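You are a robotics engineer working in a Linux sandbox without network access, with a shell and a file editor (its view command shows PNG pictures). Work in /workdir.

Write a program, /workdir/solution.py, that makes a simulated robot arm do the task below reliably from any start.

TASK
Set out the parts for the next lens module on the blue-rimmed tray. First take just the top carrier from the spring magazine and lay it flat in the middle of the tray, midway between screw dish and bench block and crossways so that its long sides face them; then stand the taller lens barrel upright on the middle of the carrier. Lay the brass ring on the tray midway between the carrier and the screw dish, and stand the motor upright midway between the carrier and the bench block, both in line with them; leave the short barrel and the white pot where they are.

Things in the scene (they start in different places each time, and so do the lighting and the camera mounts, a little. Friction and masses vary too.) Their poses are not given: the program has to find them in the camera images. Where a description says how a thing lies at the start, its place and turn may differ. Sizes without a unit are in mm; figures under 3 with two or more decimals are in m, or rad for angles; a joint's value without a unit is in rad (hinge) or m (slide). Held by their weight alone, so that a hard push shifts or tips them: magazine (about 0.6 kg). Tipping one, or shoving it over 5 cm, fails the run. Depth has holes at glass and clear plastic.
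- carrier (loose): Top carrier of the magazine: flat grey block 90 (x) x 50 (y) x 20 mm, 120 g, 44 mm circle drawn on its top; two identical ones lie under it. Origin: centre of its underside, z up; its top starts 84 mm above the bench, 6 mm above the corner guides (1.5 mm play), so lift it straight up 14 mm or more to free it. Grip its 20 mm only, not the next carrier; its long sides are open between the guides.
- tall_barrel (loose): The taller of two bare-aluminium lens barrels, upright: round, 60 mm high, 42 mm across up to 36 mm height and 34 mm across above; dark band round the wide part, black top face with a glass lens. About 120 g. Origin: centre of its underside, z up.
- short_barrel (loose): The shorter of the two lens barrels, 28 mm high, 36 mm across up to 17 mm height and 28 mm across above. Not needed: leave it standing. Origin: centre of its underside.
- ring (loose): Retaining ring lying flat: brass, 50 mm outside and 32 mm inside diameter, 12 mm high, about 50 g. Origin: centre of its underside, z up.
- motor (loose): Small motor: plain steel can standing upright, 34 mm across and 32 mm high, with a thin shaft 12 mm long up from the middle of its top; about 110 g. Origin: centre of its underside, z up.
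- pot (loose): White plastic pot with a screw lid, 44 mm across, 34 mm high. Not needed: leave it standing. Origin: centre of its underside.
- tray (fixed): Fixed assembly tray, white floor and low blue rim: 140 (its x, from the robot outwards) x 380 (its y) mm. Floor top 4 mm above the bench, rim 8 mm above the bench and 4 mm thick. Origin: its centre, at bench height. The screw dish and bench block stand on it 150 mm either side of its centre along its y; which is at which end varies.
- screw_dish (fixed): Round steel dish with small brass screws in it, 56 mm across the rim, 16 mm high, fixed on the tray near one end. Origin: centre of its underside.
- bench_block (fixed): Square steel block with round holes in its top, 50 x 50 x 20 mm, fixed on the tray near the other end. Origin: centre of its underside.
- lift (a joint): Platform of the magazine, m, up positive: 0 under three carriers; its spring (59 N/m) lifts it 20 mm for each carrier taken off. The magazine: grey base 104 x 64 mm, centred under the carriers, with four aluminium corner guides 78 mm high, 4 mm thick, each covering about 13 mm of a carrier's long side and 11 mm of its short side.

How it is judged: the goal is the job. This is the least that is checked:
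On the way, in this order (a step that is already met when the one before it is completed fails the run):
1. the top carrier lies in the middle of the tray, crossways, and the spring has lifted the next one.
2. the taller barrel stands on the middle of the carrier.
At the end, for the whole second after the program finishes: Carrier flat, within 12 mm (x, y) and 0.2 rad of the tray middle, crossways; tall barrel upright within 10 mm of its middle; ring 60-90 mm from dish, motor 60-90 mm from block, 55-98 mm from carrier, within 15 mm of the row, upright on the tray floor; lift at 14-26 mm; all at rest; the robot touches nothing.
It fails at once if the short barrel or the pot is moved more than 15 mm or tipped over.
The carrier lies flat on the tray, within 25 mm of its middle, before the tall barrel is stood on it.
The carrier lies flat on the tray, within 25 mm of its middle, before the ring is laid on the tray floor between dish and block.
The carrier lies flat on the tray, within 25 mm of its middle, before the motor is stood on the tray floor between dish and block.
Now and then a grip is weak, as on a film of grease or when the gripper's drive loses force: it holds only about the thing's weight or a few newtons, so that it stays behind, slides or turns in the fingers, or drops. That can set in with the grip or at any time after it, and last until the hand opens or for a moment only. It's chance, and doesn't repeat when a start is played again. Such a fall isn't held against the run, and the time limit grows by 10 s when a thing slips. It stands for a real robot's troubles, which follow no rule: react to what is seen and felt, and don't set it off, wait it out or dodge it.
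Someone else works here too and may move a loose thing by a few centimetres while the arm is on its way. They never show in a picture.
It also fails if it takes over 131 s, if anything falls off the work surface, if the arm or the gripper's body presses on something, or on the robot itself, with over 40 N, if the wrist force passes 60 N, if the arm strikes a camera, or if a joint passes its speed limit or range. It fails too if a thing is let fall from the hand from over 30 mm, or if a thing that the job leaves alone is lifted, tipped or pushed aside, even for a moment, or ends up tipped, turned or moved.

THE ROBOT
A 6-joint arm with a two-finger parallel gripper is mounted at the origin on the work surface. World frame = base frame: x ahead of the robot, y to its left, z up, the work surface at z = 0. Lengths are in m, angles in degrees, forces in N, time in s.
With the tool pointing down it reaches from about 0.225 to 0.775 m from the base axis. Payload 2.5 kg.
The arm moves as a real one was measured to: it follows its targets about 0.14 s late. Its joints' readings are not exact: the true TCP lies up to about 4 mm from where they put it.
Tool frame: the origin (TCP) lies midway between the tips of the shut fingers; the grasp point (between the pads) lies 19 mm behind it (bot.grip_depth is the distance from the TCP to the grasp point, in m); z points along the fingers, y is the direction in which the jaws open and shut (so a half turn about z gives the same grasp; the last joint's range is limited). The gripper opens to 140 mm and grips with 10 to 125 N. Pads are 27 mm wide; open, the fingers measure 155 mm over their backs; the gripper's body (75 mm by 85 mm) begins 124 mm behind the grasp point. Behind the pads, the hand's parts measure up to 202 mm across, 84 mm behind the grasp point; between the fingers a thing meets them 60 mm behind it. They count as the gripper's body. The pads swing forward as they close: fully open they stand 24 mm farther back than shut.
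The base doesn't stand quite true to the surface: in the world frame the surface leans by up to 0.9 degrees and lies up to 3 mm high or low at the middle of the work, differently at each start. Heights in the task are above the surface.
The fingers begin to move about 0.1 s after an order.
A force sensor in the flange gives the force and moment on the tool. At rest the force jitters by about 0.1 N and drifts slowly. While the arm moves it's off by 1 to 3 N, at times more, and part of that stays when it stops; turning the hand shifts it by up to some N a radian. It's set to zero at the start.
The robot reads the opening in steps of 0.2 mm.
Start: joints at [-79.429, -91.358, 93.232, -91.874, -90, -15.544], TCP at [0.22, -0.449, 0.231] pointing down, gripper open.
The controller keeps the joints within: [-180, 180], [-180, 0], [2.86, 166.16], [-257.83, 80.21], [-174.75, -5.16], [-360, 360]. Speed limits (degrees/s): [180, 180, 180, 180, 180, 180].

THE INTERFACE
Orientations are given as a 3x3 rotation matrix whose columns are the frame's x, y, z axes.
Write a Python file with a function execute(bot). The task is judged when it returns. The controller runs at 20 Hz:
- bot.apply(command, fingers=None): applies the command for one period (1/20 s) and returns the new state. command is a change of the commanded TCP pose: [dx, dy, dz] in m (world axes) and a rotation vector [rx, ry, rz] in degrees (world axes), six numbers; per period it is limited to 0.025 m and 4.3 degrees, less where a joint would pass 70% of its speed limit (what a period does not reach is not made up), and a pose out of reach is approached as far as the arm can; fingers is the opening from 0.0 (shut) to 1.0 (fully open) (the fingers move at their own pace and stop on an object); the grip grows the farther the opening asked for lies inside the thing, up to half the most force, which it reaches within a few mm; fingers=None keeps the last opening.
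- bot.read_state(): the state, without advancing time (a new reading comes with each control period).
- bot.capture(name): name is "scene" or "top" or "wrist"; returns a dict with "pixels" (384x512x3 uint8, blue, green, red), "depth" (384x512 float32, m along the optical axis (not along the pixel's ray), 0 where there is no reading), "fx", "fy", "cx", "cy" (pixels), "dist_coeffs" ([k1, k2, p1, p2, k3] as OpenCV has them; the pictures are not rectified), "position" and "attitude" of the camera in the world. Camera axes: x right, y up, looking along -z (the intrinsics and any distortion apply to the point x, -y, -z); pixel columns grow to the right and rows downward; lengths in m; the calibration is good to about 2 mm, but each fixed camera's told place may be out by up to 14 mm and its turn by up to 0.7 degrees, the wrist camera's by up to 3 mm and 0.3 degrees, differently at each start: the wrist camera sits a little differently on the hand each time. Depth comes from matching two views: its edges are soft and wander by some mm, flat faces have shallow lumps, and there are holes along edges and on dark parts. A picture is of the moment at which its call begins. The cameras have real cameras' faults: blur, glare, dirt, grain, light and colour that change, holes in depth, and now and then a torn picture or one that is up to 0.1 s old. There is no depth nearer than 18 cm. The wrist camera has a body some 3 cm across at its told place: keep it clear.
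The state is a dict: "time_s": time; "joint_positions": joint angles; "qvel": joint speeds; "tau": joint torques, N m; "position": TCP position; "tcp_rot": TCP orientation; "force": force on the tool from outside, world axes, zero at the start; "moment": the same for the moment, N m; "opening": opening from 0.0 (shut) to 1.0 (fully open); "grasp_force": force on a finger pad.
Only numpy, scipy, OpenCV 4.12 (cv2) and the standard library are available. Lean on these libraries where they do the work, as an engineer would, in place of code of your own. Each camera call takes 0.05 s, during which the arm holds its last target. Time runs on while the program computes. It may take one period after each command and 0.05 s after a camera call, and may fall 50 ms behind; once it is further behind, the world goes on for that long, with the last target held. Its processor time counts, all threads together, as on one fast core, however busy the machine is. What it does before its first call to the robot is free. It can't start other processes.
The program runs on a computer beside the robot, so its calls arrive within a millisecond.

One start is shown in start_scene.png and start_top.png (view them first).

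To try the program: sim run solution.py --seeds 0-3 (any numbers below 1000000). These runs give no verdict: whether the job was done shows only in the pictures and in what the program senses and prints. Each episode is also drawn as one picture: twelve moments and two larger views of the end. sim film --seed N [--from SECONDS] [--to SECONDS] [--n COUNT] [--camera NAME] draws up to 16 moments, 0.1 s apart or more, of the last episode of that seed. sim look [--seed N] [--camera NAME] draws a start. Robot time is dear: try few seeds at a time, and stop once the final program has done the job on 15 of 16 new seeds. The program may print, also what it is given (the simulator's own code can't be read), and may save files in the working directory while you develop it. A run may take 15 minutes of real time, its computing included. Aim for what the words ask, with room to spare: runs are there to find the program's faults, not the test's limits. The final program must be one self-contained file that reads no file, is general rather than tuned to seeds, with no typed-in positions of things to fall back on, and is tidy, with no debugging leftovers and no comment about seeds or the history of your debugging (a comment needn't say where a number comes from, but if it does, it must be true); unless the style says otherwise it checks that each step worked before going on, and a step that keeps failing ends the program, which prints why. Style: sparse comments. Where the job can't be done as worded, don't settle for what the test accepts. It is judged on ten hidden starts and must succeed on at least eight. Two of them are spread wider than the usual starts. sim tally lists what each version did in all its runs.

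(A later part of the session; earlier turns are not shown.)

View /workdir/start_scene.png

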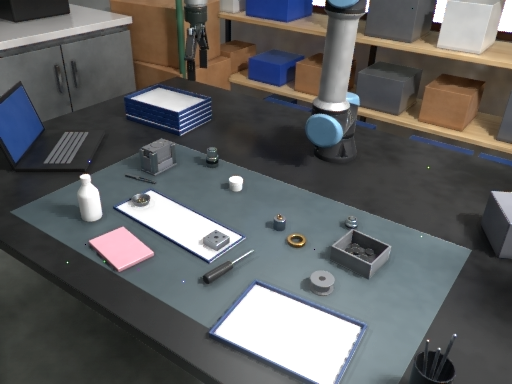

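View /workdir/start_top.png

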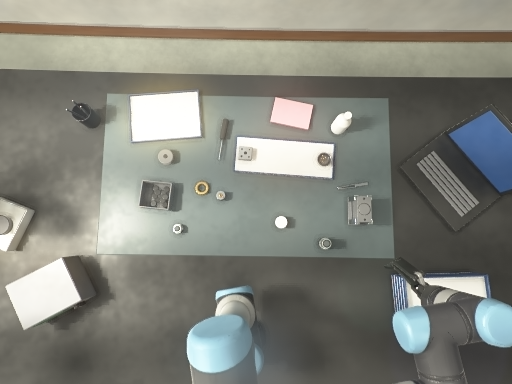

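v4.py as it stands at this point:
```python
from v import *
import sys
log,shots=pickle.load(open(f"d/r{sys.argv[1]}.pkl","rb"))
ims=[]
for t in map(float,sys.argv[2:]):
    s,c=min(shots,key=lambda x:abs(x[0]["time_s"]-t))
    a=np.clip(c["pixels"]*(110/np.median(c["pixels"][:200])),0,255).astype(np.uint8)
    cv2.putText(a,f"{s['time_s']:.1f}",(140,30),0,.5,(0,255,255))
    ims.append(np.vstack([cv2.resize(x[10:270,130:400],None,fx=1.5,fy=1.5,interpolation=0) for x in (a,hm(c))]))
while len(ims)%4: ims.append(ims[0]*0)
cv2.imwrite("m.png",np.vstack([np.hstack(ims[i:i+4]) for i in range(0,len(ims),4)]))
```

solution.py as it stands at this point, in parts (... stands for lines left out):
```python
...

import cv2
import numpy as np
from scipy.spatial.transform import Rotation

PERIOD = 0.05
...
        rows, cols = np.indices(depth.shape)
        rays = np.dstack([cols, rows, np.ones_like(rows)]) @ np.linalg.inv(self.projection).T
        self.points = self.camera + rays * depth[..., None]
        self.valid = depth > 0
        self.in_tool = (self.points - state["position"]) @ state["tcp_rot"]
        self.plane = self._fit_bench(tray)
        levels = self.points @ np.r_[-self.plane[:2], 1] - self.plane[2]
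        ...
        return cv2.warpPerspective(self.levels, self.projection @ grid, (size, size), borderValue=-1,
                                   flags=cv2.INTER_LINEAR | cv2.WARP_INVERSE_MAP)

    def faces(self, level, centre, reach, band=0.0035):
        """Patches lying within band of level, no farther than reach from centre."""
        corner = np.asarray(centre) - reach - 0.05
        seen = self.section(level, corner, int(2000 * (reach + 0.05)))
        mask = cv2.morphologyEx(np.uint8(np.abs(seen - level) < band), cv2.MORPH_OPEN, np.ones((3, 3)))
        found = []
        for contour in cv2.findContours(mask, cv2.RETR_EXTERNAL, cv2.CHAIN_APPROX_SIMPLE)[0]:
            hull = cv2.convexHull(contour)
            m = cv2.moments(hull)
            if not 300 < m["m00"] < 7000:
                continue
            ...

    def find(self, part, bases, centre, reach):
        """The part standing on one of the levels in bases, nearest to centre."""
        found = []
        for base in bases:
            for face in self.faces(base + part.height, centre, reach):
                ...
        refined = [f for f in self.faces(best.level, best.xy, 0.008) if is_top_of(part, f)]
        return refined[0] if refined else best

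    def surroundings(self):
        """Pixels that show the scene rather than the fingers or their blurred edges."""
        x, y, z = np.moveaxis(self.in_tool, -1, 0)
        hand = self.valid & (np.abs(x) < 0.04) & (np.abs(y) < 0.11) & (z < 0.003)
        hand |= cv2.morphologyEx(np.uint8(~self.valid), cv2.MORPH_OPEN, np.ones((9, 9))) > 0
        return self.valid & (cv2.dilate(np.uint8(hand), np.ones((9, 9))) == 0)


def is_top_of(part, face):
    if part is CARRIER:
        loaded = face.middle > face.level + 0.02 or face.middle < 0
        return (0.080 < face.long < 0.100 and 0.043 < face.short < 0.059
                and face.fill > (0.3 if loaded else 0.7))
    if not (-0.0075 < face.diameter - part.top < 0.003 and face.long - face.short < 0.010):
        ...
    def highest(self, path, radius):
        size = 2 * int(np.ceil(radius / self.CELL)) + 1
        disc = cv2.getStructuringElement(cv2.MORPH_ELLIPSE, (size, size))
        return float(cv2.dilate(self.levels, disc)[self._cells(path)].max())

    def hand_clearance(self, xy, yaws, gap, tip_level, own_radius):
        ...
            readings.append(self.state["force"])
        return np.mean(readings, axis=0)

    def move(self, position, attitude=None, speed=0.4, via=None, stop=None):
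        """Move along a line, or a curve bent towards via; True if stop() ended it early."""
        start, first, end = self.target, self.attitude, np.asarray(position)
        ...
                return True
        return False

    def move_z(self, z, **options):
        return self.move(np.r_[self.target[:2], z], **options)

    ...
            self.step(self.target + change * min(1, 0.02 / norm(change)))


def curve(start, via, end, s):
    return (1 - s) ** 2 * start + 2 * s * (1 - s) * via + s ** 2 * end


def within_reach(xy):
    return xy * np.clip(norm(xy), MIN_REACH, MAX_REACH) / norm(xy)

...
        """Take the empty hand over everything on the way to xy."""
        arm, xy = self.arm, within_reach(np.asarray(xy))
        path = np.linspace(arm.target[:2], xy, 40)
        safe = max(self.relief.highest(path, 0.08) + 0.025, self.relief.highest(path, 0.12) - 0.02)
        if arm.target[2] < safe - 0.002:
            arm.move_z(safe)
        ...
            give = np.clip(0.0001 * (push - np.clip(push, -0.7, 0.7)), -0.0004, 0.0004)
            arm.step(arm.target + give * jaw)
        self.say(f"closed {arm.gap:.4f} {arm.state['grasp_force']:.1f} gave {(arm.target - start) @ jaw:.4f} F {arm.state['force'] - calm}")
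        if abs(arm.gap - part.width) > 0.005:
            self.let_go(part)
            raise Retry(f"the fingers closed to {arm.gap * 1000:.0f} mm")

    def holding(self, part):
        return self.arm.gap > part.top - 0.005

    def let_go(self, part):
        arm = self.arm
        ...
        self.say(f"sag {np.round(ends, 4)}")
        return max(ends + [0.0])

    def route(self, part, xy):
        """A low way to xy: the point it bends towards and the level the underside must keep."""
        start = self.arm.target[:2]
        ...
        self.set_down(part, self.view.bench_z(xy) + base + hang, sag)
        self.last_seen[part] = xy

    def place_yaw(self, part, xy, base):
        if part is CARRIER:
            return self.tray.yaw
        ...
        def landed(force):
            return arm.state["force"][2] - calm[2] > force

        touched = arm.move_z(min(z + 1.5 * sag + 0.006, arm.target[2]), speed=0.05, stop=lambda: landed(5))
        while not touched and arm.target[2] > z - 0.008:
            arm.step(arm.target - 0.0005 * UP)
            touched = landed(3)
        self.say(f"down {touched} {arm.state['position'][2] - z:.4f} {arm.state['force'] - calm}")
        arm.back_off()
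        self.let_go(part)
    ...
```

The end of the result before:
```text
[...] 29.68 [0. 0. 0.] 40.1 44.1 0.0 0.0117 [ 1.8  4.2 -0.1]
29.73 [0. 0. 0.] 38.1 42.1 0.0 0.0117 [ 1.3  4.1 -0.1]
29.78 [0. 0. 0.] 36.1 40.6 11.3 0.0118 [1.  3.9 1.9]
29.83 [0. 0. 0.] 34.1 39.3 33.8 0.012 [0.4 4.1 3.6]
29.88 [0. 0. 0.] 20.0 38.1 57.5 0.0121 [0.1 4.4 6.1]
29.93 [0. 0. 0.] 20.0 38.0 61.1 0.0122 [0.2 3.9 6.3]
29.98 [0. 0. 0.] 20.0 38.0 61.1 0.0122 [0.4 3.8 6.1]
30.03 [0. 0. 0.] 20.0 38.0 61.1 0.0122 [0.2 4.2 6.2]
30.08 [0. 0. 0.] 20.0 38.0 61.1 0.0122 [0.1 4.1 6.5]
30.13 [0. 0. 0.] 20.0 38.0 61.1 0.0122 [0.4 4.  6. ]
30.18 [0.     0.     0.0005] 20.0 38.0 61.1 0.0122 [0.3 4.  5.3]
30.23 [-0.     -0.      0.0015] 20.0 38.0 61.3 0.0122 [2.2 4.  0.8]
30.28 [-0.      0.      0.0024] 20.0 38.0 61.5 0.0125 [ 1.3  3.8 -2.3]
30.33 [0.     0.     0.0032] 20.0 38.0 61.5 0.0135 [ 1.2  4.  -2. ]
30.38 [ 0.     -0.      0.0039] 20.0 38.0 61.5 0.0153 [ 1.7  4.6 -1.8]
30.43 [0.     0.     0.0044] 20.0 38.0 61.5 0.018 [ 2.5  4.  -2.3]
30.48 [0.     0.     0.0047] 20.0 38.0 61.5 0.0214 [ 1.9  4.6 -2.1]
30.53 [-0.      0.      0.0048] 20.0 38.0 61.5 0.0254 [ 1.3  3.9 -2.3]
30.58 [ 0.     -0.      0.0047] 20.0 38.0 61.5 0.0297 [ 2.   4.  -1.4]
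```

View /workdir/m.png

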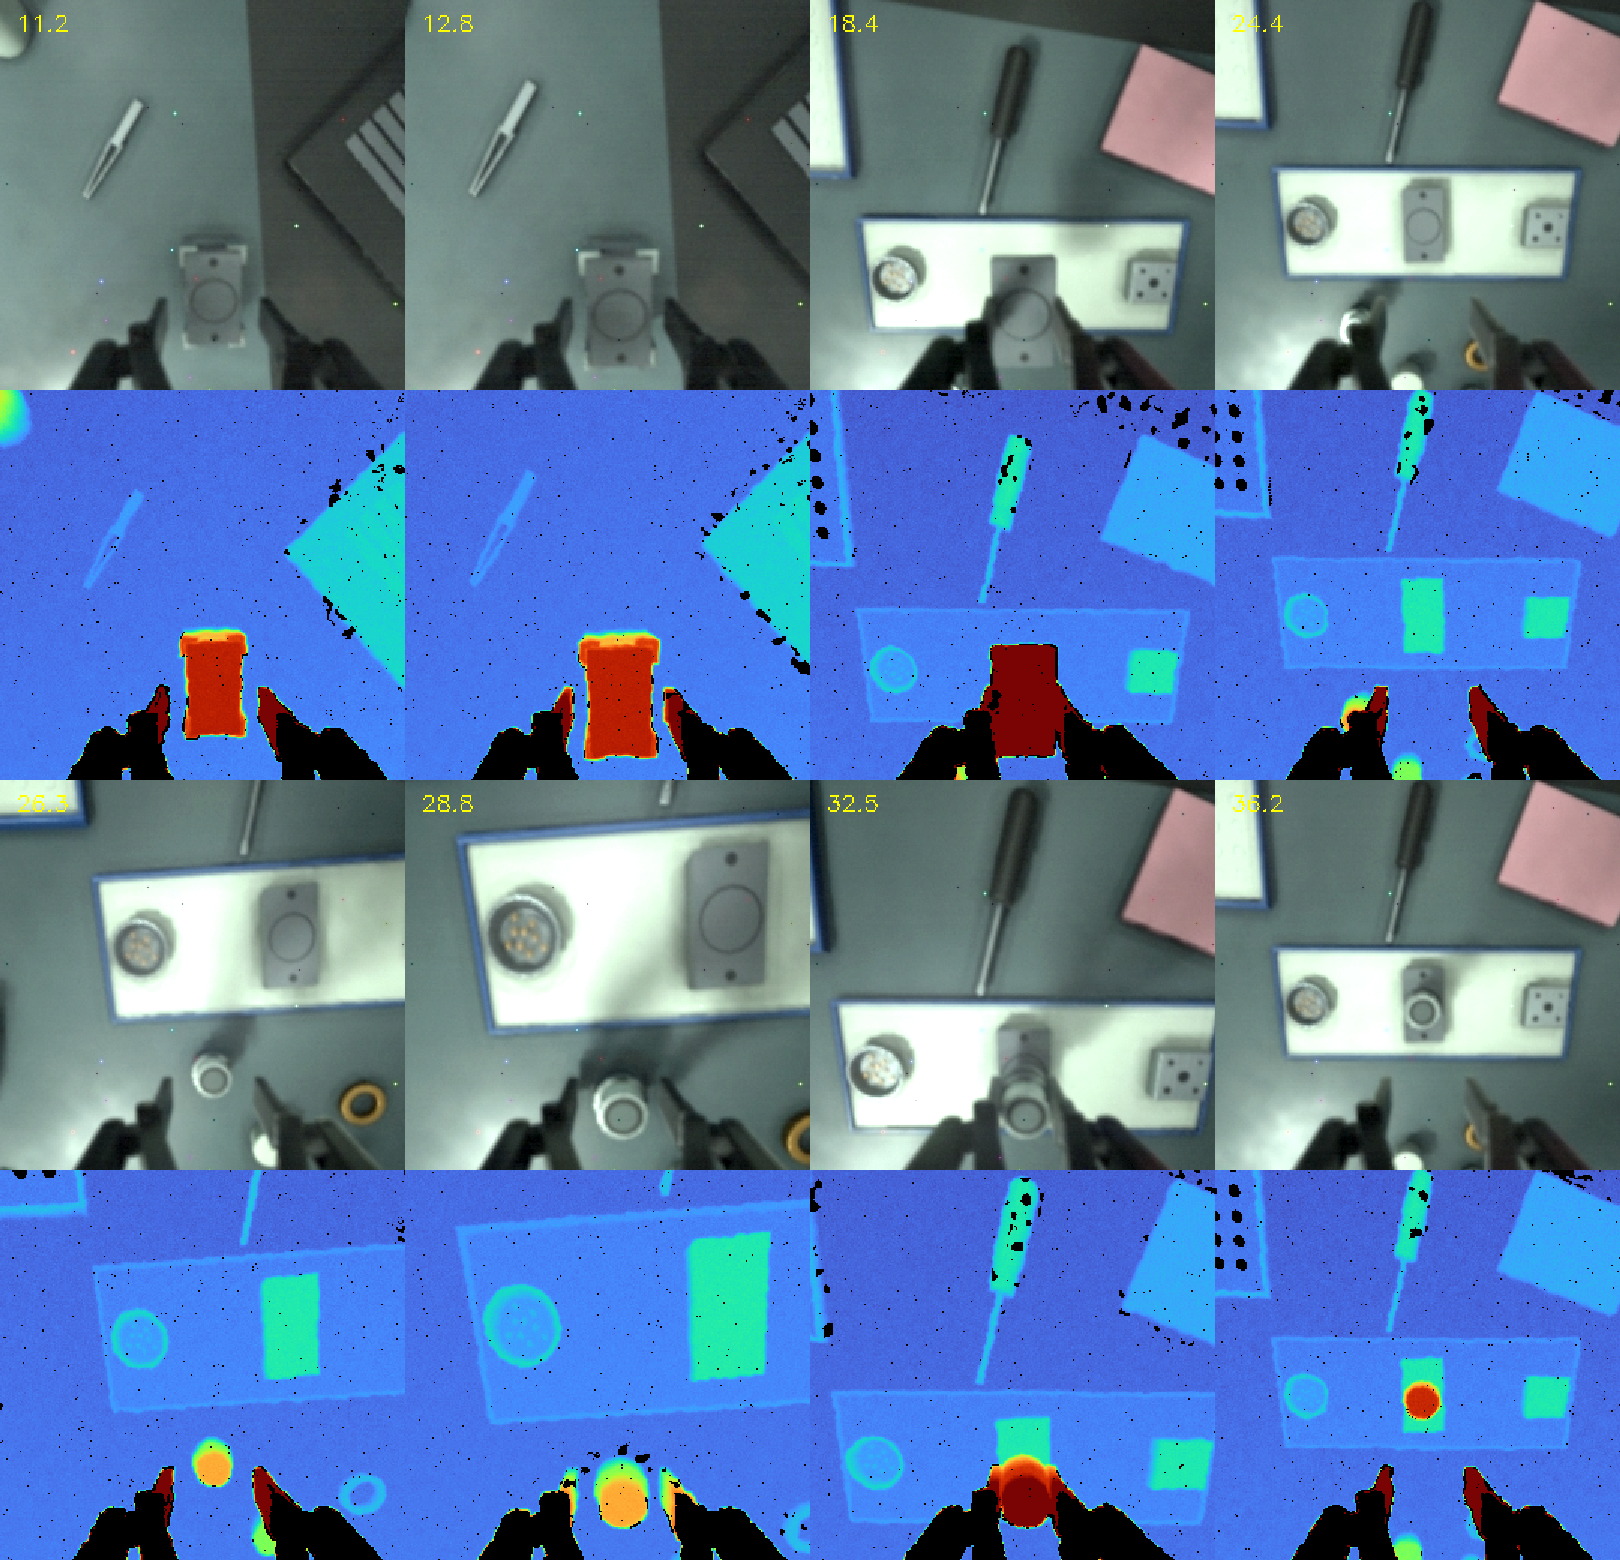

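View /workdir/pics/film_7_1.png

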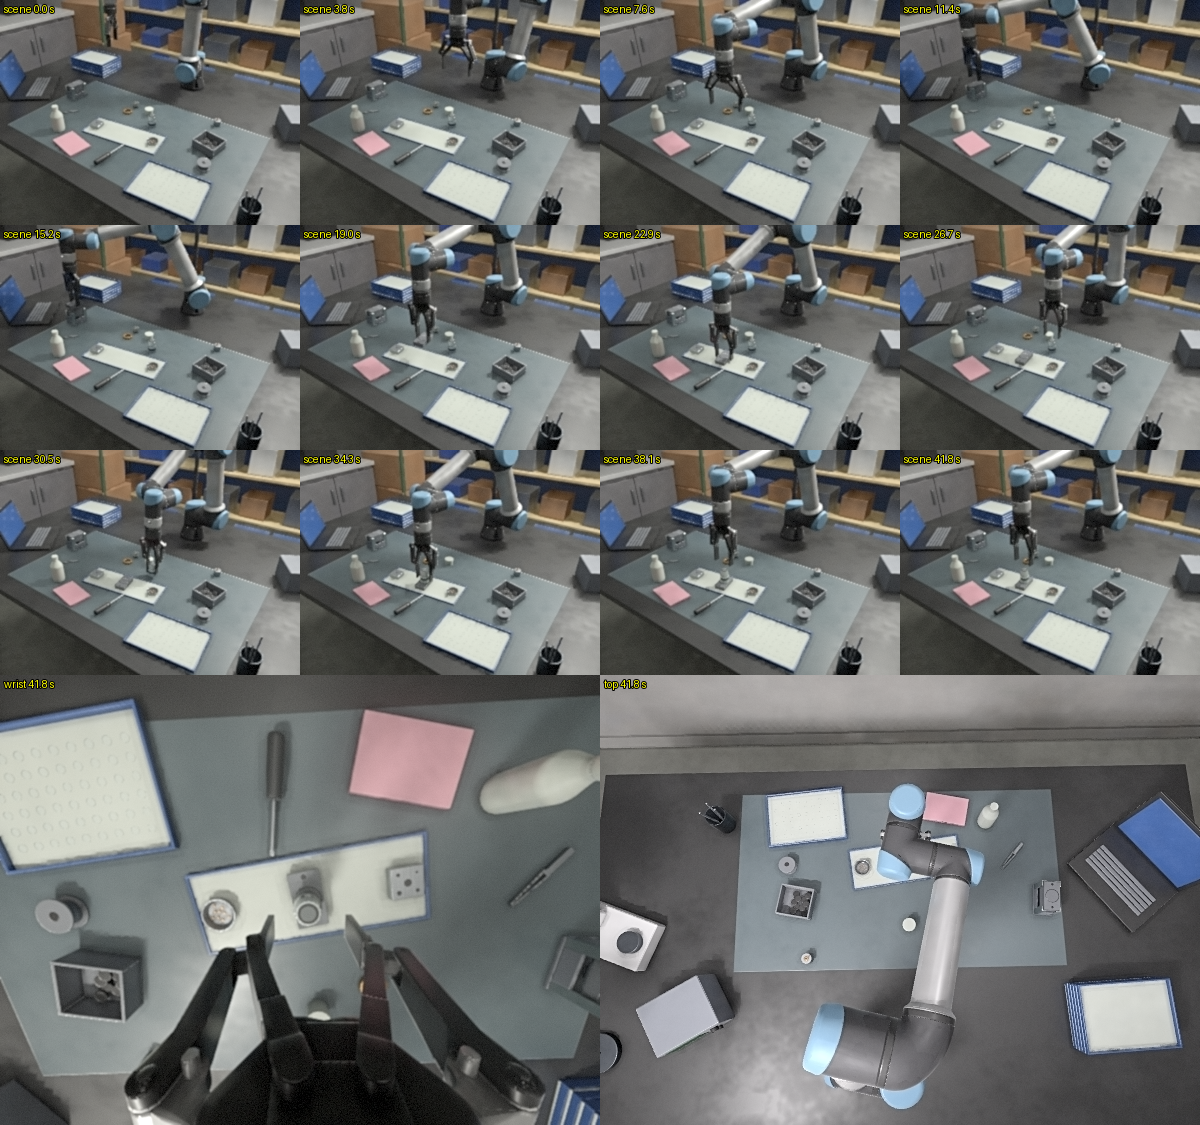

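```bash
cd /workdir; cat > ed.py <<'E'
s=open("solution.py").read()
def rep(a,b):
    global s
    assert s.count(a)==1,(s.count(a),a)
    s=s.replace(a,b)
def between(a,b,new):
    global s
    i=s.index(a);j=s.index(b,i);s=s[:i]+new+s[j:]
E
cat > e1.py <<'E'
exec(open("ed.py").read())
rep("from scipy.spatial","from scipy.ndimage import gaussian_filter1d, maximum_filter1d\nfrom scipy.spatial")
rep('''        self.valid = depth > 0
''','''        self.depth = depth
        self.valid = depth > 0
''')
rep('''    def faces(self, level, centre, reach, band=0.0035):
        """Patches lying within band of level, no farther than reach from centre."""''',
'''    def faces(self, level, centre, reach, band=0.0035, loaded=False):
        """Patches within band of level and reach of centre; loaded joins those a taller thing splits."""''')
rep('''        for contour in cv2.findContours(mask, cv2.RETR_EXTERNAL, cv2.CHAIN_APPROX_SIMPLE)[0]:
            hull = cv2.convexHull(contour)
''','''        patches = np.uint8(seen > level - band) if loaded else mask
        for contour in cv2.findContours(patches, cv2.RETR_EXTERNAL, cv2.CHAIN_APPROX_SIMPLE)[0]:
            if loaded:
                contour = cv2.findNonZero(mask & cv2.fillPoly(np.zeros_like(mask), [contour], 1))
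                if contour is None:
                    continue
            hull = cv2.convexHull(contour)
''')
between("        found = []\n        for base in bases","    def surroundings",'''        for loaded in (False, True) if part is CARRIER else (False,):
            found = [face for base in bases
                     for face in self.faces(base + part.height, centre, reach, loaded=loaded)
                     if abs(face.level - base - part.height) < 0.0025 and is_top_of(part, face)]
            if found:
                return min(found, key=lambda face: norm(face.xy - centre))
        return None

''')
rep('''rather than the fingers or their blurred edges."""''','''rather than the fingers or blurred edges."""''')
rep('''        return self.valid & (cv2.dilate(np.uint8(hand), np.ones((9, 9))) == 0)''',
'''        behind_edge = self.depth - cv2.erode(np.where(self.valid, self.depth, 9), np.ones((3, 3))) > 0.006
        return self.valid & ~behind_edge & (cv2.dilate(np.uint8(hand), np.ones((9, 9))) == 0)''')
rep("face.middle > face.level + 0.02 or face.middle < 0\n","abs(face.middle - face.level) > 0.02\n")
rep("        return float(cv2.dilate(self.levels, disc)[self._cells(path)].max())","        return cv2.dilate(self.levels, disc)[self._cells(path)]")
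rep("max(self.relief.highest(path, 0.08) + 0.025, self.relief.highest(path, 0.12) - 0.02)",
    "max(self.relief.highest(path, 0.08).max() + 0.025, self.relief.highest(path, 0.12).max() - 0.02)")
between("    def move(self, position","    def move_z",'''    def follow(self, path, attitude=None, speed=0.4, stop=None):
        """Run along evenly spaced points while turning; True if stop() ended it early."""
        first = self.attitude
        turn = np.zeros(3) if attitude is None else Rotation.from_matrix(attitude @ first.T).as_rotvec()
        length = np.linalg.norm(np.diff(path, axis=0), axis=1).sum()
        duration = max(np.pi / 2 * max(length / speed, norm(turn) / 1.35), 2.0 * np.sqrt(length), 0.1)
        marks = np.linspace(0, 1, len(path))
        for phase in np.linspace(0, np.pi, int(np.ceil(duration / PERIOD)) + 1)[1:]:
            s = (1 - np.cos(phase)) / 2
            self.step(np.array([np.interp(s, marks, axis) for axis in path.T]),
                      Rotation.from_rotvec(s * turn).as_matrix() @ first)
            if stop and stop():
                return True
        return False

    def move(self, position, attitude=None, **options):
        return self.follow(np.array([self.target, position]), attitude, **options)

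''')
between("def curve(","def within_reach","")
rep("if abs(arm.gap - part.width) > 0.005:","if not -0.007 < arm.gap - part.width < 0.003:")
rep("part.top - 0.005\n","part.top - 0.009\n")
between("    def route(","    def place_yaw",'''    def route(self, part, xy, base):
        """A low way to xy, as points (x, y, level of the part's underside)."""
        start = self.arm.target[:2]
        side = unit(bearing(xy - start) + np.pi / 2)
        radius = np.hypot(part.length, part.width) / 2 if part is CARRIER else part.width / 2 + 0.012
        s = np.linspace(0, 1, int(norm(xy - start) / 0.005) + 2)[:, None]
        options = []
        for bend in (0.0, 0.04, -0.04, 0.08, -0.08, 0.12, -0.12):
            path = start + s * (xy - start) + 4 * s * (1 - s) * bend * side
            distance = np.hypot(*path.T)
            if bend and not (MIN_REACH < distance.min() and distance.max() < MAX_REACH):
                continue
            levels = np.maximum(self.relief.highest(path, radius + 0.012) + 0.018,
                                self.relief.highest(path, 0.085) - 0.025)
            levels[-1] = max(levels[-1], base + 0.018)
            levels = gaussian_filter1d(maximum_filter1d(levels, 17, mode="nearest"), 4, mode="nearest")
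            options.append((levels.max() + levels.mean() + 0.15 * abs(bend), np.c_[path, levels]))
        return min(options, key=lambda option: option[0])[1]

    def carry(self, part, hang):
        arm = self.arm
        xy, base = self.goal(part)
        origin = arm.target
        if part is not CARRIER or norm(origin[:2] - self.magazine) > 0.05:
            self.relief.clear(origin[:2], part.length / 2 + 0.01)
        path = self.route(part, xy, base)
        path[:, 2] += np.linspace(self.view.bench_z(origin[:2]), self.tray_z, len(path)) + hang
        path[:, 2] += max(origin[2] + 0.02 - path[0, 2], 0) * np.linspace(1, 0, len(path))
        yaw = self.place_yaw(part, xy, base)
        self.say(f"carry z {path[0,2]:.3f} {path[:,2].max():.3f} {path[-1,2]:.3f} yaw {np.degrees(yaw):.0f}")

        def lost():
            return not self.holding(part)

        dropped = arm.move(path[0], speed=0.1, stop=lost)
        if not dropped:
            sag = self.sag(part, hang)
            if sag > 0.004:
                path[:, 2] += sag
                arm.move(path[0], speed=0.1)
            self.swing_clear(yaw)
            dropped = lost() or arm.follow(path, pointing_down(yaw), 0.22, lost)
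        if not dropped:
            sag = self.sag(part, hang)
        if dropped or lost():
            self.last_seen[part] = np.array(arm.state["position"][:2])
            arm.back_off()
            self.let_go(part)
            raise Retry("it slipped out of the fingers")
        self.set_down(part, self.view.bench_z(xy) + base + hang, sag)
        self.last_seen[part] = xy

''')
between("        touched = arm.move_z(min","        self.say(f\"down",'''        touched = False
        while not touched and arm.target[2] > z - 0.008:
            close = arm.target[2] < z + 1.5 * sag + 0.005
            arm.step(arm.target - (0.0005 if close else 0.0012) * UP)
            touched = landed(3)
''')
open("solution.py","w").write(s)
E
python3 e1.py; cat solution.py shim.py > dev.py; sim run dev.py --seeds 3-6
```

```text
seed 3: ran (67.81 s, 0.51 s of it while the program computed)
  peaks (forces smoothed over 0.04 s; joint_speed as a share of its limit): {'wrist_N': 12.14, 'joint_speed': 0.46}; upsets: ['tall_barrel was moved 25 mm at 1.1 s']
  printed:
    key 3260
      5.8 s: Tray(xy=array([ 0.5439, -0.0205]), row=array([-0.0399,  0.9992])) [('tall barrel', array([ 0.4029, -0.1129])), ('motor', array([ 0.428 , -0.0378])), ('ring', array([0.4551, 0.2262])), ('carrier', array([0.4204, 0.4444]))]
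      7.6 s: Tray(xy=array([ 0.5434, -0.0218]), row=array([-0.0479,  0.9989]))
     11.2 s: carrier Face(xy=array([0.4217, 0.4441]), level=0.08459778130054474, z=0.08452564097092069, long=0.09240761566162109, short=0.05302394485473633, diameter=0.07685827780921706, angle=0.05923497097449638, fill=0.9168934477705672, middle=0.0850580483675003)
     12.8 s: at grasp (array([0.0011, 0.0003]), 0.00019250839886515714)
     14.2 s: closed 0.0467 62.5 gave 0.0000 F [-0.3971  0.31    0.1556]
     14.2 s: carry z 0.108 0.108 0.032 yaw 3
     15.1 s: sag [0.0003 0.0014]
     19.0 s: sag [0.0002 0.0013]
     20.6 s: down True 0.0007 [-2.254   0.5344  9.8082]
     22.7 s: carrier is 1.2 mm from its place 0.011 0.0238
     23.8 s: room 0.027 yaw 29
     25.5 s: tall barrel Face(xy=array([ 0.4015, -0.1139]), level=0.0607389360666275, z=0.057711223195664255, long=0.03082542610168457, short=0.03082542610168457, diameter=0.031015036289635634, angle=0.6604437607948555, fill=0.9676214196762142, middle=0.06131035089492798)
     27.9 s: at grasp (array([ 0.0005, -0.    ]), 0.00019333423257403282)
     29.3 s: closed 0.0380 61.0 gave -0.0002 F [-0.1457 -0.4999  6.9926]
     29.3 s: carry z 0.034 0.054 0.054 yaw 3
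     30.0 s: sag [0.0006 0.0004]
     31.8 s: sag [0.0007 0.0003]
     33.2 s: down True 0.0008 [-2.033   1.1475 11.0169]
     35.1 s: carrier is 1.1 mm from its place 0.003 0.0238
     35.3 s: tall barrel is 0.4 mm from its place 0.000 0.0845
     36.7 s: room 0.025 yaw 71
     38.7 s: ring Face(xy=array([0.4547, 0.2252]), level=0.011469893157482147, z=0.010941343801406012, long=0.047, short=0.046, diameter=0.04765982949830529, angle=-1.119047869216827, fill=0.5506465517241379, middle=0.0002456757356412709)
     40.1 s: at grasp (array([-0.0002, -0.0001]), 0.00014740030145315303)
     41.3 s: closed 0.0460 61.1 gave -0.0002 F [ 0.0208 -0.4278  8.8617]
     41.3 s: carry z 0.028 0.078 0.078 yaw 93
     42.1 s: sag [0.0007 0.0007]
     43.9 s: sag [0.0005 0.0004]
     47.6 s: down True -0.0000 [-1.4366 -0.0742  8.4064]
     50.9 s: carrier is 1.1 mm from its place 0.023 0.0237
     51.2 s: tall barrel is 0.9 mm from its place 0.000 0.0846
     51.4 s: ring is 0.7 mm from its place 0.000 0.0140
     52.3 s: room 0.028 yaw -5
     53.4 s: motor Face(xy=array([ 0.4271, -0.0393]), level=0.03217366337776184, z=0.029990271403090997, long=0.031819805145263676, short=0.03111269760131836, diameter=0.03140261179261024, angle=0.1468314576764315, fill=0.8980582524271845, middle=0.03503996506333351)
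     55.2 s: at grasp (array([ 0.0001, -0.0006]), 0.00011480190363839446)
     56.6 s: closed 0.0307 60.9 gave 0.0000 F [-0.7103  0.3132  6.9425]
     56.6 s: carry z 0.030 0.067 0.067 yaw -87
     57.3 s: sag [0.0005 0.0002]
     59.4 s: sag [0.0007 0.0003]
     62.3 s: down True 0.0007 [-1.0506  0.3308  6.6756]
     65.6 s: carrier is 1.0 mm from its place 0.002 0.0237
     65.8 s: tall barrel is 0.3 mm from its place 0.000 0.0846
     66.1 s: ring is 0.8 mm from its place 0.000 0.0148
     66.3 s: motor is 1.8 mm from its place 0.000 0.0358
     66.3 s: all four parts are set out
seed 4: ran (69.77 s, 0.42 s of it while the program computed)
  peaks (forces smoothed over 0.04 s; joint_speed as a share of its limit): {'wrist_N': 24.47, 'joint_speed': 0.39}
  printed:
    key 3277
      5.8 s: Tray(xy=array([ 0.5756, -0.1073]), row=array([-0.105 , -0.9945])) [('tall barrel', array([ 0.3768, -0.3343])), ('motor', array([ 0.4524, -0.1091])), ('ring', array([0.4474, 0.0966])), ('carrier', array([0.4496, 0.4206]))]
      7.9 s: Tray(xy=array([ 0.5793, -0.1097]), row=array([-0.1094, -0.994 ]))
     11.0 s: carrier Face(xy=array([0.4511, 0.4214]), level=0.08414551615715027, z=0.0859512940556552, long=0.09230514526367188, short=0.05076533508300781, diameter=0.07597101326351052, angle=0.6458018529699014, fill=0.9137077684527652, middle=0.08445212244987488)
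     12.6 s: at grasp (array([-0.    , -0.0004]), -8.402490281042563e-06)
     13.9 s: closed 0.0469 62.7 gave -0.0000 F [0.0295 0.115  0.2952]
     13.9 s: carry z 0.109 0.109 0.034 yaw -6
     14.8 s: sag [0.001  0.0008]
     19.3 s: sag [0.001  0.0008]
     20.9 s: down True 0.0008 [-1.5675 -0.0187  5.8669]
     22.9 s: carrier is 1.3 mm from its place 0.009 0.0237
     24.4 s: room 0.035 yaw -42
     25.2 s: tall barrel Face(xy=array([ 0.3744, -0.3361]), level=0.060441020876169205, z=0.0646597127830572, long=0.030921871185302735, short=0.029991889953613283, diameter=0.030570538527078802, angle=1.0039882253948083, fill=0.962772785622593, middle=0.06067758426070213)
     27.7 s: at grasp (array([0.0004, 0.0001]), -8.224449280912205e-05)
     29.1 s: closed 0.0381 61.0 gave -0.0000 F [-0.3899  0.9403  5.9619]
     29.1 s: carry z 0.035 0.063 0.056 yaw -6
     29.7 s: sag [0.001  0.0004]
     32.3 s: sag [0.001  0.0005]
     33.8 s: down True 0.0005 [-1.1286  0.4678 11.1882]
     35.7 s: carrier is 0.8 mm from its place 0.036 0.0237
     35.9 s: tall barrel is 0.8 mm from its place 0.000 0.0841
     37.2 s: room 0.028 yaw 50
     39.0 s: ring Face(xy=array([0.4495, 0.0987]), level=0.011300313286483288, z=0.01355323879485066, long=0.04713319396972657, short=0.04663705825805664, diameter=0.04735160861342117, angle=-1.3793937031299697, fill=0.5586470267321331, middle=-4.716391777037643e-05)
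     40.5 s: at grasp (array([-0.0006, -0.0003]), 4.892638562960065e-05)
     41.7 s: closed 0.0454 66.7 gave -0.0015 F [ 1.0326 -3.4593 13.3363]
     41.7 s: carry z 0.023 0.064 0.064 yaw -96
     42.3 s: sag [0.0014 0.0008]
     45.7 s: sag [0.0012 0.0008]
     48.7 s: down True 0.0002 [-1.5925  1.8997  8.9502]
     52.0 s: carrier is 1.0 mm from its place 0.022 0.0237
     52.3 s: tall barrel is 1.3 mm from its place 0.000 0.0840
     52.5 s: ring is 3.2 mm from its place 0.000 0.0138
     53.5 s: room 0.039 yaw -14
     54.5 s: motor Face(xy=array([ 0.4507, -0.1119]), level=0.03200940415263176, z=0.03489808838805969, long=0.03, short=0.029, diameter=0.030653723819701748, angle=0.15058496527127213, fill=0.9057324840764331, middle=0.035369548946619034)
     56.3 s: at grasp (array([-0.0001,  0.0002]), -6.278417664073999e-05)
     57.7 s: closed 0.0309 61.0 gave 0.0000 F [-0.4707  0.6978  6.3918]
     57.7 s: carry z 0.030 0.082 0.082 yaw 84
     58.4 s: sag [0.0009 0.0002]
     60.7 s: sag [0.001  0.0003]
     64.3 s: down True 0.0003 [-1.0178  0.4719  6.8432]
     67.6 s: carrier is 1.3 mm from its place 0.007 0.0237
     67.8 s: tall barrel is 0.8 mm from its place 0.000 0.0840
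     68.1 s: ring is 3.1 mm from its place 0.000 0.0137
     68.3 s: motor is 3.0 mm from its place 0.000 0.0357
     68.3 s: all four parts are set out
seed 5: ran (67.21 s, 0.41 s of it while the program computed)
  peaks (forces smoothed over 0.04 s; joint_speed as a share of its limit): {'wrist_N': 14.33, 'joint_speed': 0.39}
  printed:
    key 3290
      5.7 s: Tray(xy=array([ 0.6217, -0.0389]), row=array([0.057 , 0.9984])) [('tall barrel', array([0.4996, 0.0697])), ('carrier', array([0.5832, 0.3445])), ('ring', array([0.3687, 0.2286])), ('motor', array([0.496 , 0.1832]))]
      7.7 s: Tray(xy=array([ 0.6267, -0.0383]), row=array([0.0484, 0.9988]))
     10.9 s: carrier Face(xy=array([0.5835, 0.3416]), level=0.08388502150774002, z=0.08919111420472531, long=0.0908818130493164, short=0.05038992309570313, diameter=0.07532300718465695, angle=-0.21784863824793496, fill=0.9272013949433304, middle=0.08387364447116852)
     12.6 s: at grasp (array([-0.0008, -0.0003]), -0.0001595202946790969)
     13.9 s: closed 0.0467 62.4 gave -0.0001 F [0.4748 0.7705 0.3538]
     13.9 s: carry z 0.112 0.112 0.033 yaw -3
     14.8 s: sag [0.0014 0.0016]
     18.0 s: sag [0.0012 0.0014]
     19.6 s: down True 0.0009 [-1.6747  0.2604  8.0634]
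     21.6 s: carrier is 0.6 mm from its place 0.051 0.0236
     22.7 s: room 0.047 yaw 8
     23.5 s: tall barrel Face(xy=array([0.5018, 0.0712]), level=0.060232698917388916, z=0.06162591840921775, long=0.031819805145263676, short=0.02969848442077637, diameter=0.031056061487846228, angle=0.44800621868922974, fill=0.9454770755885997, middle=0.060615330934524536)
     26.0 s: at grasp (array([-0.0001,  0.0002]), -0.000444700031820254)
     27.4 s: closed 0.0380 61.0 gave 0.0000 F [-0.7872 -0.337   6.8824]
     27.4 s: carry z 0.037 0.055 0.055 yaw -3
     28.1 s: sag [0.0016 0.0008]
     29.6 s: sag [0.0015 0.001 ]
     31.1 s: down True 0.0006 [0.9987 0.4908 6.2461]
     33.0 s: carrier is 1.1 mm from its place 0.052 0.0236
     33.2 s: tall barrel is 0.7 mm from its place 0.000 0.0838
     34.9 s: room 0.077 yaw 32
     36.0 s: ring Face(xy=array([0.367 , 0.2308]), level=0.011278900317847729, z=0.01433080522057606, long=0.04808325958251953, short=0.04666904067993164, diameter=0.047746574797029255, angle=1.0596275709982694, fill=0.5362708221386352, middle=9.397555550094694e-05)
     37.5 s: at grasp (array([0.0003, 0.0001]), -6.72575223926615e-05)
     38.7 s: closed 0.0462 60.8 gave -0.0001 F [-2.5736 -0.9301 12.7849]
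     38.7 s: carry z 0.024 0.062 0.062 yaw 87
     39.3 s: sag [0.0008 0.0008]
     42.1 s: sag [0.0007 0.001 ]
     45.1 s: down True -0.0000 [-0.7579  0.2784  5.8515]
     48.5 s: carrier is 0.3 mm from its place 0.029 0.0236
     48.7 s: tall barrel is 1.4 mm from its place 0.000 0.0838
     49.0 s: ring is 4.2 mm from its place 0.000 0.0139
     50.3 s: room 0.029 yaw 43
     51.7 s: motor Face(xy=array([0.4949, 0.1825]), level=0.03191789984703064, z=0.034587724943167614, long=0.031, short=0.031, diameter=0.031422878081775366, angle=0.8549511422125643, fill=0.8934624697336562, middle=0.03524656593799591)
     53.6 s: at grasp (array([-0.0002,  0.0003]), -0.0002105742568450364)
     55.0 s: closed 0.0307 61.0 gave -0.0001 F [-1.4078 -0.2482  5.6277]
     55.0 s: carry z 0.030 0.068 0.068 yaw -93
     55.6 s: sag [0.0009 0.0004]
     58.7 s: sag [0.0008 0.0004]
     61.7 s: down True 0.0003 [-1.145   0.0382  7.1081]
     65.0 s: carrier is 0.9 mm from its place 0.039 0.0237
     65.3 s: tall barrel is 0.5 mm from its place 0.000 0.0838
     65.5 s: ring is 4.3 mm from its place 0.000 0.0140
     65.8 s: motor is 5.4 mm from its place 0.000 0.0358
     65.8 s: all four parts are set out
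seed 6: ran (70.86 s, 0.46 s of it while the program computed)
  peaks (forces smoothed over 0.04 s; joint_speed as a share of its limit): {'wrist_N': 11.8, 'joint_speed': 0.44}
  printed:
    key 3650
      5.7 s: Tray(xy=array([ 0.6196, -0.0945]), row=array([0.0262, 0.9997])) [('motor', array([ 0.4416, -0.0808])), ('carrier', array([0.524 , 0.3018])), ('tall barrel', array([0.3582, 0.244 ])), ('ring', array([0.4219, 0.3451]))]
      7.8 s: Tray(xy=array([ 0.6242, -0.0951]), row=array([0.0168, 0.9999]))
     10.5 s: carrier Face(xy=array([0.5254, 0.2999]), level=0.08401478826999664, z=0.09150826590561308, long=0.09146787261962891, short=0.051262210845947266, diameter=0.07564770408817566, angle=0.3491198974479855, fill=0.9194805194805195, middle=0.08420589566230774)
     12.1 s: at grasp (array([-0.0003, -0.0003]), -8.909119089584028e-05)
     13.4 s: closed 0.0466 62.2 gave 0.0000 F [0.0955 0.271  0.1112]
     13.4 s: carry z 0.114 0.114 0.036 yaw -1
     14.3 s: sag [0.0016 0.0012]
     17.7 s: sag [0.0016 0.0013]
     19.2 s: down True 0.0011 [-1.9724  0.9421  9.1418]
     21.2 s: carrier is 0.4 mm from its place 0.044 0.0237
     23.1 s: room 0.072 yaw 34
     23.9 s: tall barrel Face(xy=array([0.3562, 0.244 ]), level=0.06041129305958748, z=0.06915699398106687, long=0.031, short=0.03, diameter=0.030570538527078802, angle=0.9499391524889867, fill=0.9743260590500642, middle=0.060945361852645874)
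     26.4 s: at grasp (array([ 0.0002, -0.    ]), -0.0003274157866810373)
     27.8 s: closed 0.0378 61.1 gave 0.0000 F [-1.2487 -0.4422  8.5608]
     27.8 s: carry z 0.040 0.060 0.059 yaw -1
     28.4 s: sag [0.0015 0.0007]
     31.8 s: sag [0.0014 0.0009]
     33.3 s: down True 0.0008 [0.2731 0.3592 6.5048]
     35.2 s: carrier is 0.7 mm from its place 0.030 0.0236
     35.4 s: tall barrel is 1.2 mm from its place 0.000 0.0840
     37.6 s: room 0.028 yaw -6
     39.4 s: ring Face(xy=array([0.4224, 0.3454]), level=0.011313529685139656, z=0.019656407137964682, long=0.046669048309326173, short=0.04666904067993164, diameter=0.04733143753322435, angle=0.16560332336677341, fill=0.5583424209378408, middle=6.575418228749186e-05)
     40.9 s: at grasp (array([-0.0006, -0.0005]), 2.9591659226581996e-05)
     42.1 s: closed 0.0456 61.1 gave 0.0001 F [-1.2572 -0.2121  9.5204]
     42.1 s: carry z 0.069 0.069 0.067 yaw 89
     43.3 s: sag [0.0011 0.0004]
     47.2 s: sag [0.001  0.0006]
     50.3 s: down True -0.0004 [-2.3078  1.0086 10.4011]
     53.6 s: carrier is 0.6 mm from its place 0.000 0.0236
     53.8 s: tall barrel is 1.4 mm from its place 0.000 0.0839
     54.1 s: ring is 2.1 mm from its place 0.000 0.0141
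     55.2 s: room 0.027 yaw -11
     56.2 s: motor Face(xy=array([ 0.4403, -0.0832]), level=0.03200340270996094, z=0.03897624708933316, long=0.031, short=0.028, diameter=0.0302144461073691, angle=0.25533705184872235, fill=0.8891786179921773, middle=0.035897210240364075)
     58.0 s: at grasp (array([ 0.    , -0.0005]), -0.00014593658719139896)
     59.4 s: closed 0.0305 60.8 gave 0.0000 F [-1.1891  0.907   7.7056]
     59.4 s: carry z 0.061 0.073 0.073 yaw -91
     60.4 s: sag [0.0008 0.0006]
     62.4 s: sag [0.001  0.0005]
     65.4 s: down True 0.0002 [-0.9152  0.9535  8.5271]
     68.7 s: carrier is 0.4 mm from its place 0.035 0.0236
     68.9 s: tall barrel is 0.9 mm from its place 0.000 0.0839
     69.2 s: ring is 2.0 mm from its place 0.000 0.0139
     69.4 s: motor is 2.9 mm from its place 0.000 0.0357
     69.4 s: all four parts are set out
seed 3 drawn, picture: /workdir/pics/film_11_3.png
seed 4 drawn, picture: /workdir/pics/film_11_4.png
seed 5 drawn, picture: /workdir/pics/film_11_5.png
seed 6 drawn, picture: /workdir/pics/film_11_6.png
4 run
```

View /workdir/pics/film_11_4.png

```bash
cd /workdir; python3 v4.py 3277 39 40.5 42.3 45.7 54.5 56.3 60.7 68.3
python3 - <<'E'
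import pickle,numpy as np
np.set_printoptions(precision=4,suppress=True,linewidth=200)
log,shots=pickle.load(open("/workdir/d/r3277.pkl","rb"))
for c,f,s in log:
    t=s["time_s"]
    if 40.9<t<42: print(f"{t:.2f}",c[:3],round(f*140,1),round(s["opening"]*140,1),round(s["grasp_force"],1),s["position"][2].round(4),s["force"].round(1))
E
```

View /workdir/m.png

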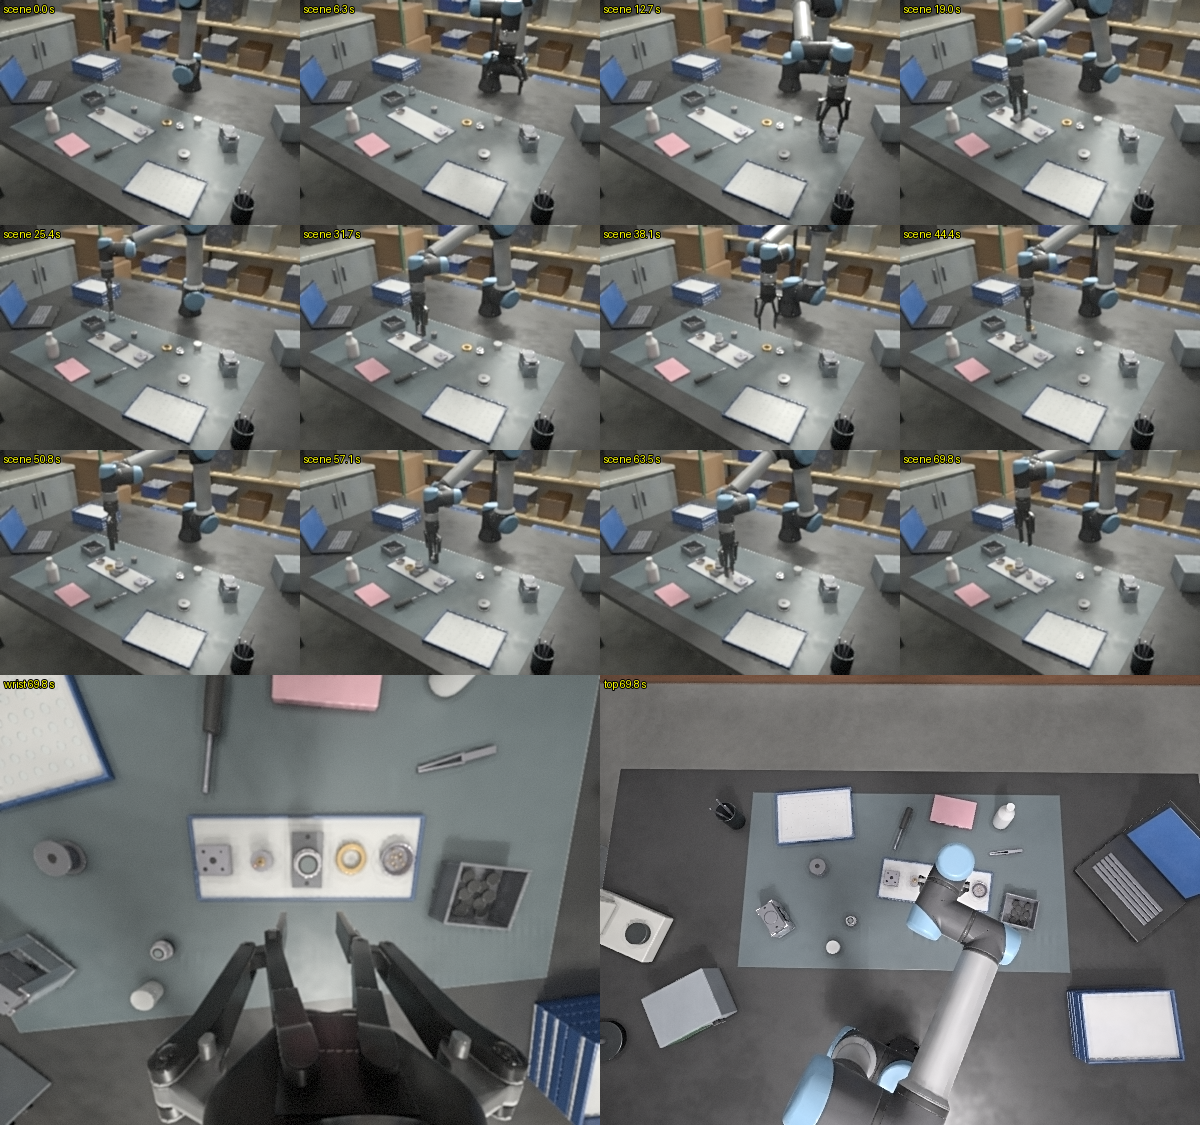

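```text
40.94 [0. 0. 0.] 60.1 64.1 0.0 0.003 [5.  0.  0.5]
40.99 [0. 0. 0.] 58.1 62.1 0.0 0.003 [ 4.8 -0.2 -0. ]
41.04 [0. 0. 0.] 56.1 60.2 0.0 0.003 [ 5.  -0.1  0.5]
41.09 [0. 0. 0.] 54.1 58.2 0.0 0.003 [4.4 0.2 0.4]
41.14 [0. 0. 0.] 52.1 56.1 0.0 0.003 [4.6 0.1 0.1]
41.19 [0. 0. 0.] 50.1 54.2 0.6 0.003 [ 4.3 -0.   1.6]
41.24 [0. 0. 0.] 48.1 52.2 2.5 0.0032 [3.5 0.4 5.8]
41.29 [-0.  0.  0.] 46.1 50.3 4.9 0.0034 [ 1.6  1.3 10.1]
41.34 [-0.0002  0.0002  0.    ] 44.1 48.6 15.0 0.0035 [ 1.7  1.2 12.1]
41.39 [-0.0002  0.0001  0.    ] 42.1 47.3 33.1 0.0037 [-0.5  0.8 17.1]
41.44 [-0.0003  0.0002  0.    ] 36.0 46.0 53.7 0.0039 [-1.5  0.5 20.6]
41.49 [-0.0003  0.0003  0.    ] 36.0 45.4 62.8 0.004 [ 0.1 -0.3 20.2]
41.54 [-0.0002  0.0002  0.    ] 36.0 45.4 64.2 0.004 [ 1.9 -1.3 18.6]
41.59 [-0.  0.  0.] 36.0 45.4 65.5 0.004 [ 3.7 -2.5 16. ]
41.64 [ 0. -0.  0.] 36.0 45.4 66.4 0.004 [ 4.9 -2.7 14.7]
41.69 [ 0.0001 -0.0001  0.    ] 36.0 45.4 66.7 0.004 [ 5.7 -3.4 13.8]
41.74 [0.    0.    0.001] 36.0 45.4 66.7 0.004 [ 6.1 -3.  13.2]
41.79 [0.     0.     0.0028] 36.0 45.3 65.2 0.0041 [ 8.5 -2.5  2.7]
41.84 [0.    0.    0.004] 36.0 45.3 61.9 0.0046 [ 5.1  0.4 -1.6]
41.89 [0.     0.     0.0045] 36.0 45.3 61.9 0.0064 [ 4.8 -0.1 -0.8]
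41.94 [0.    0.    0.004] 36.0 45.3 61.9 0.0094 [ 4.4  0.2 -1.3]
41.99 [0.     0.     0.0028] 36.0 45.3 61.9 0.013 [ 4.2  0.6 -0.2]
```

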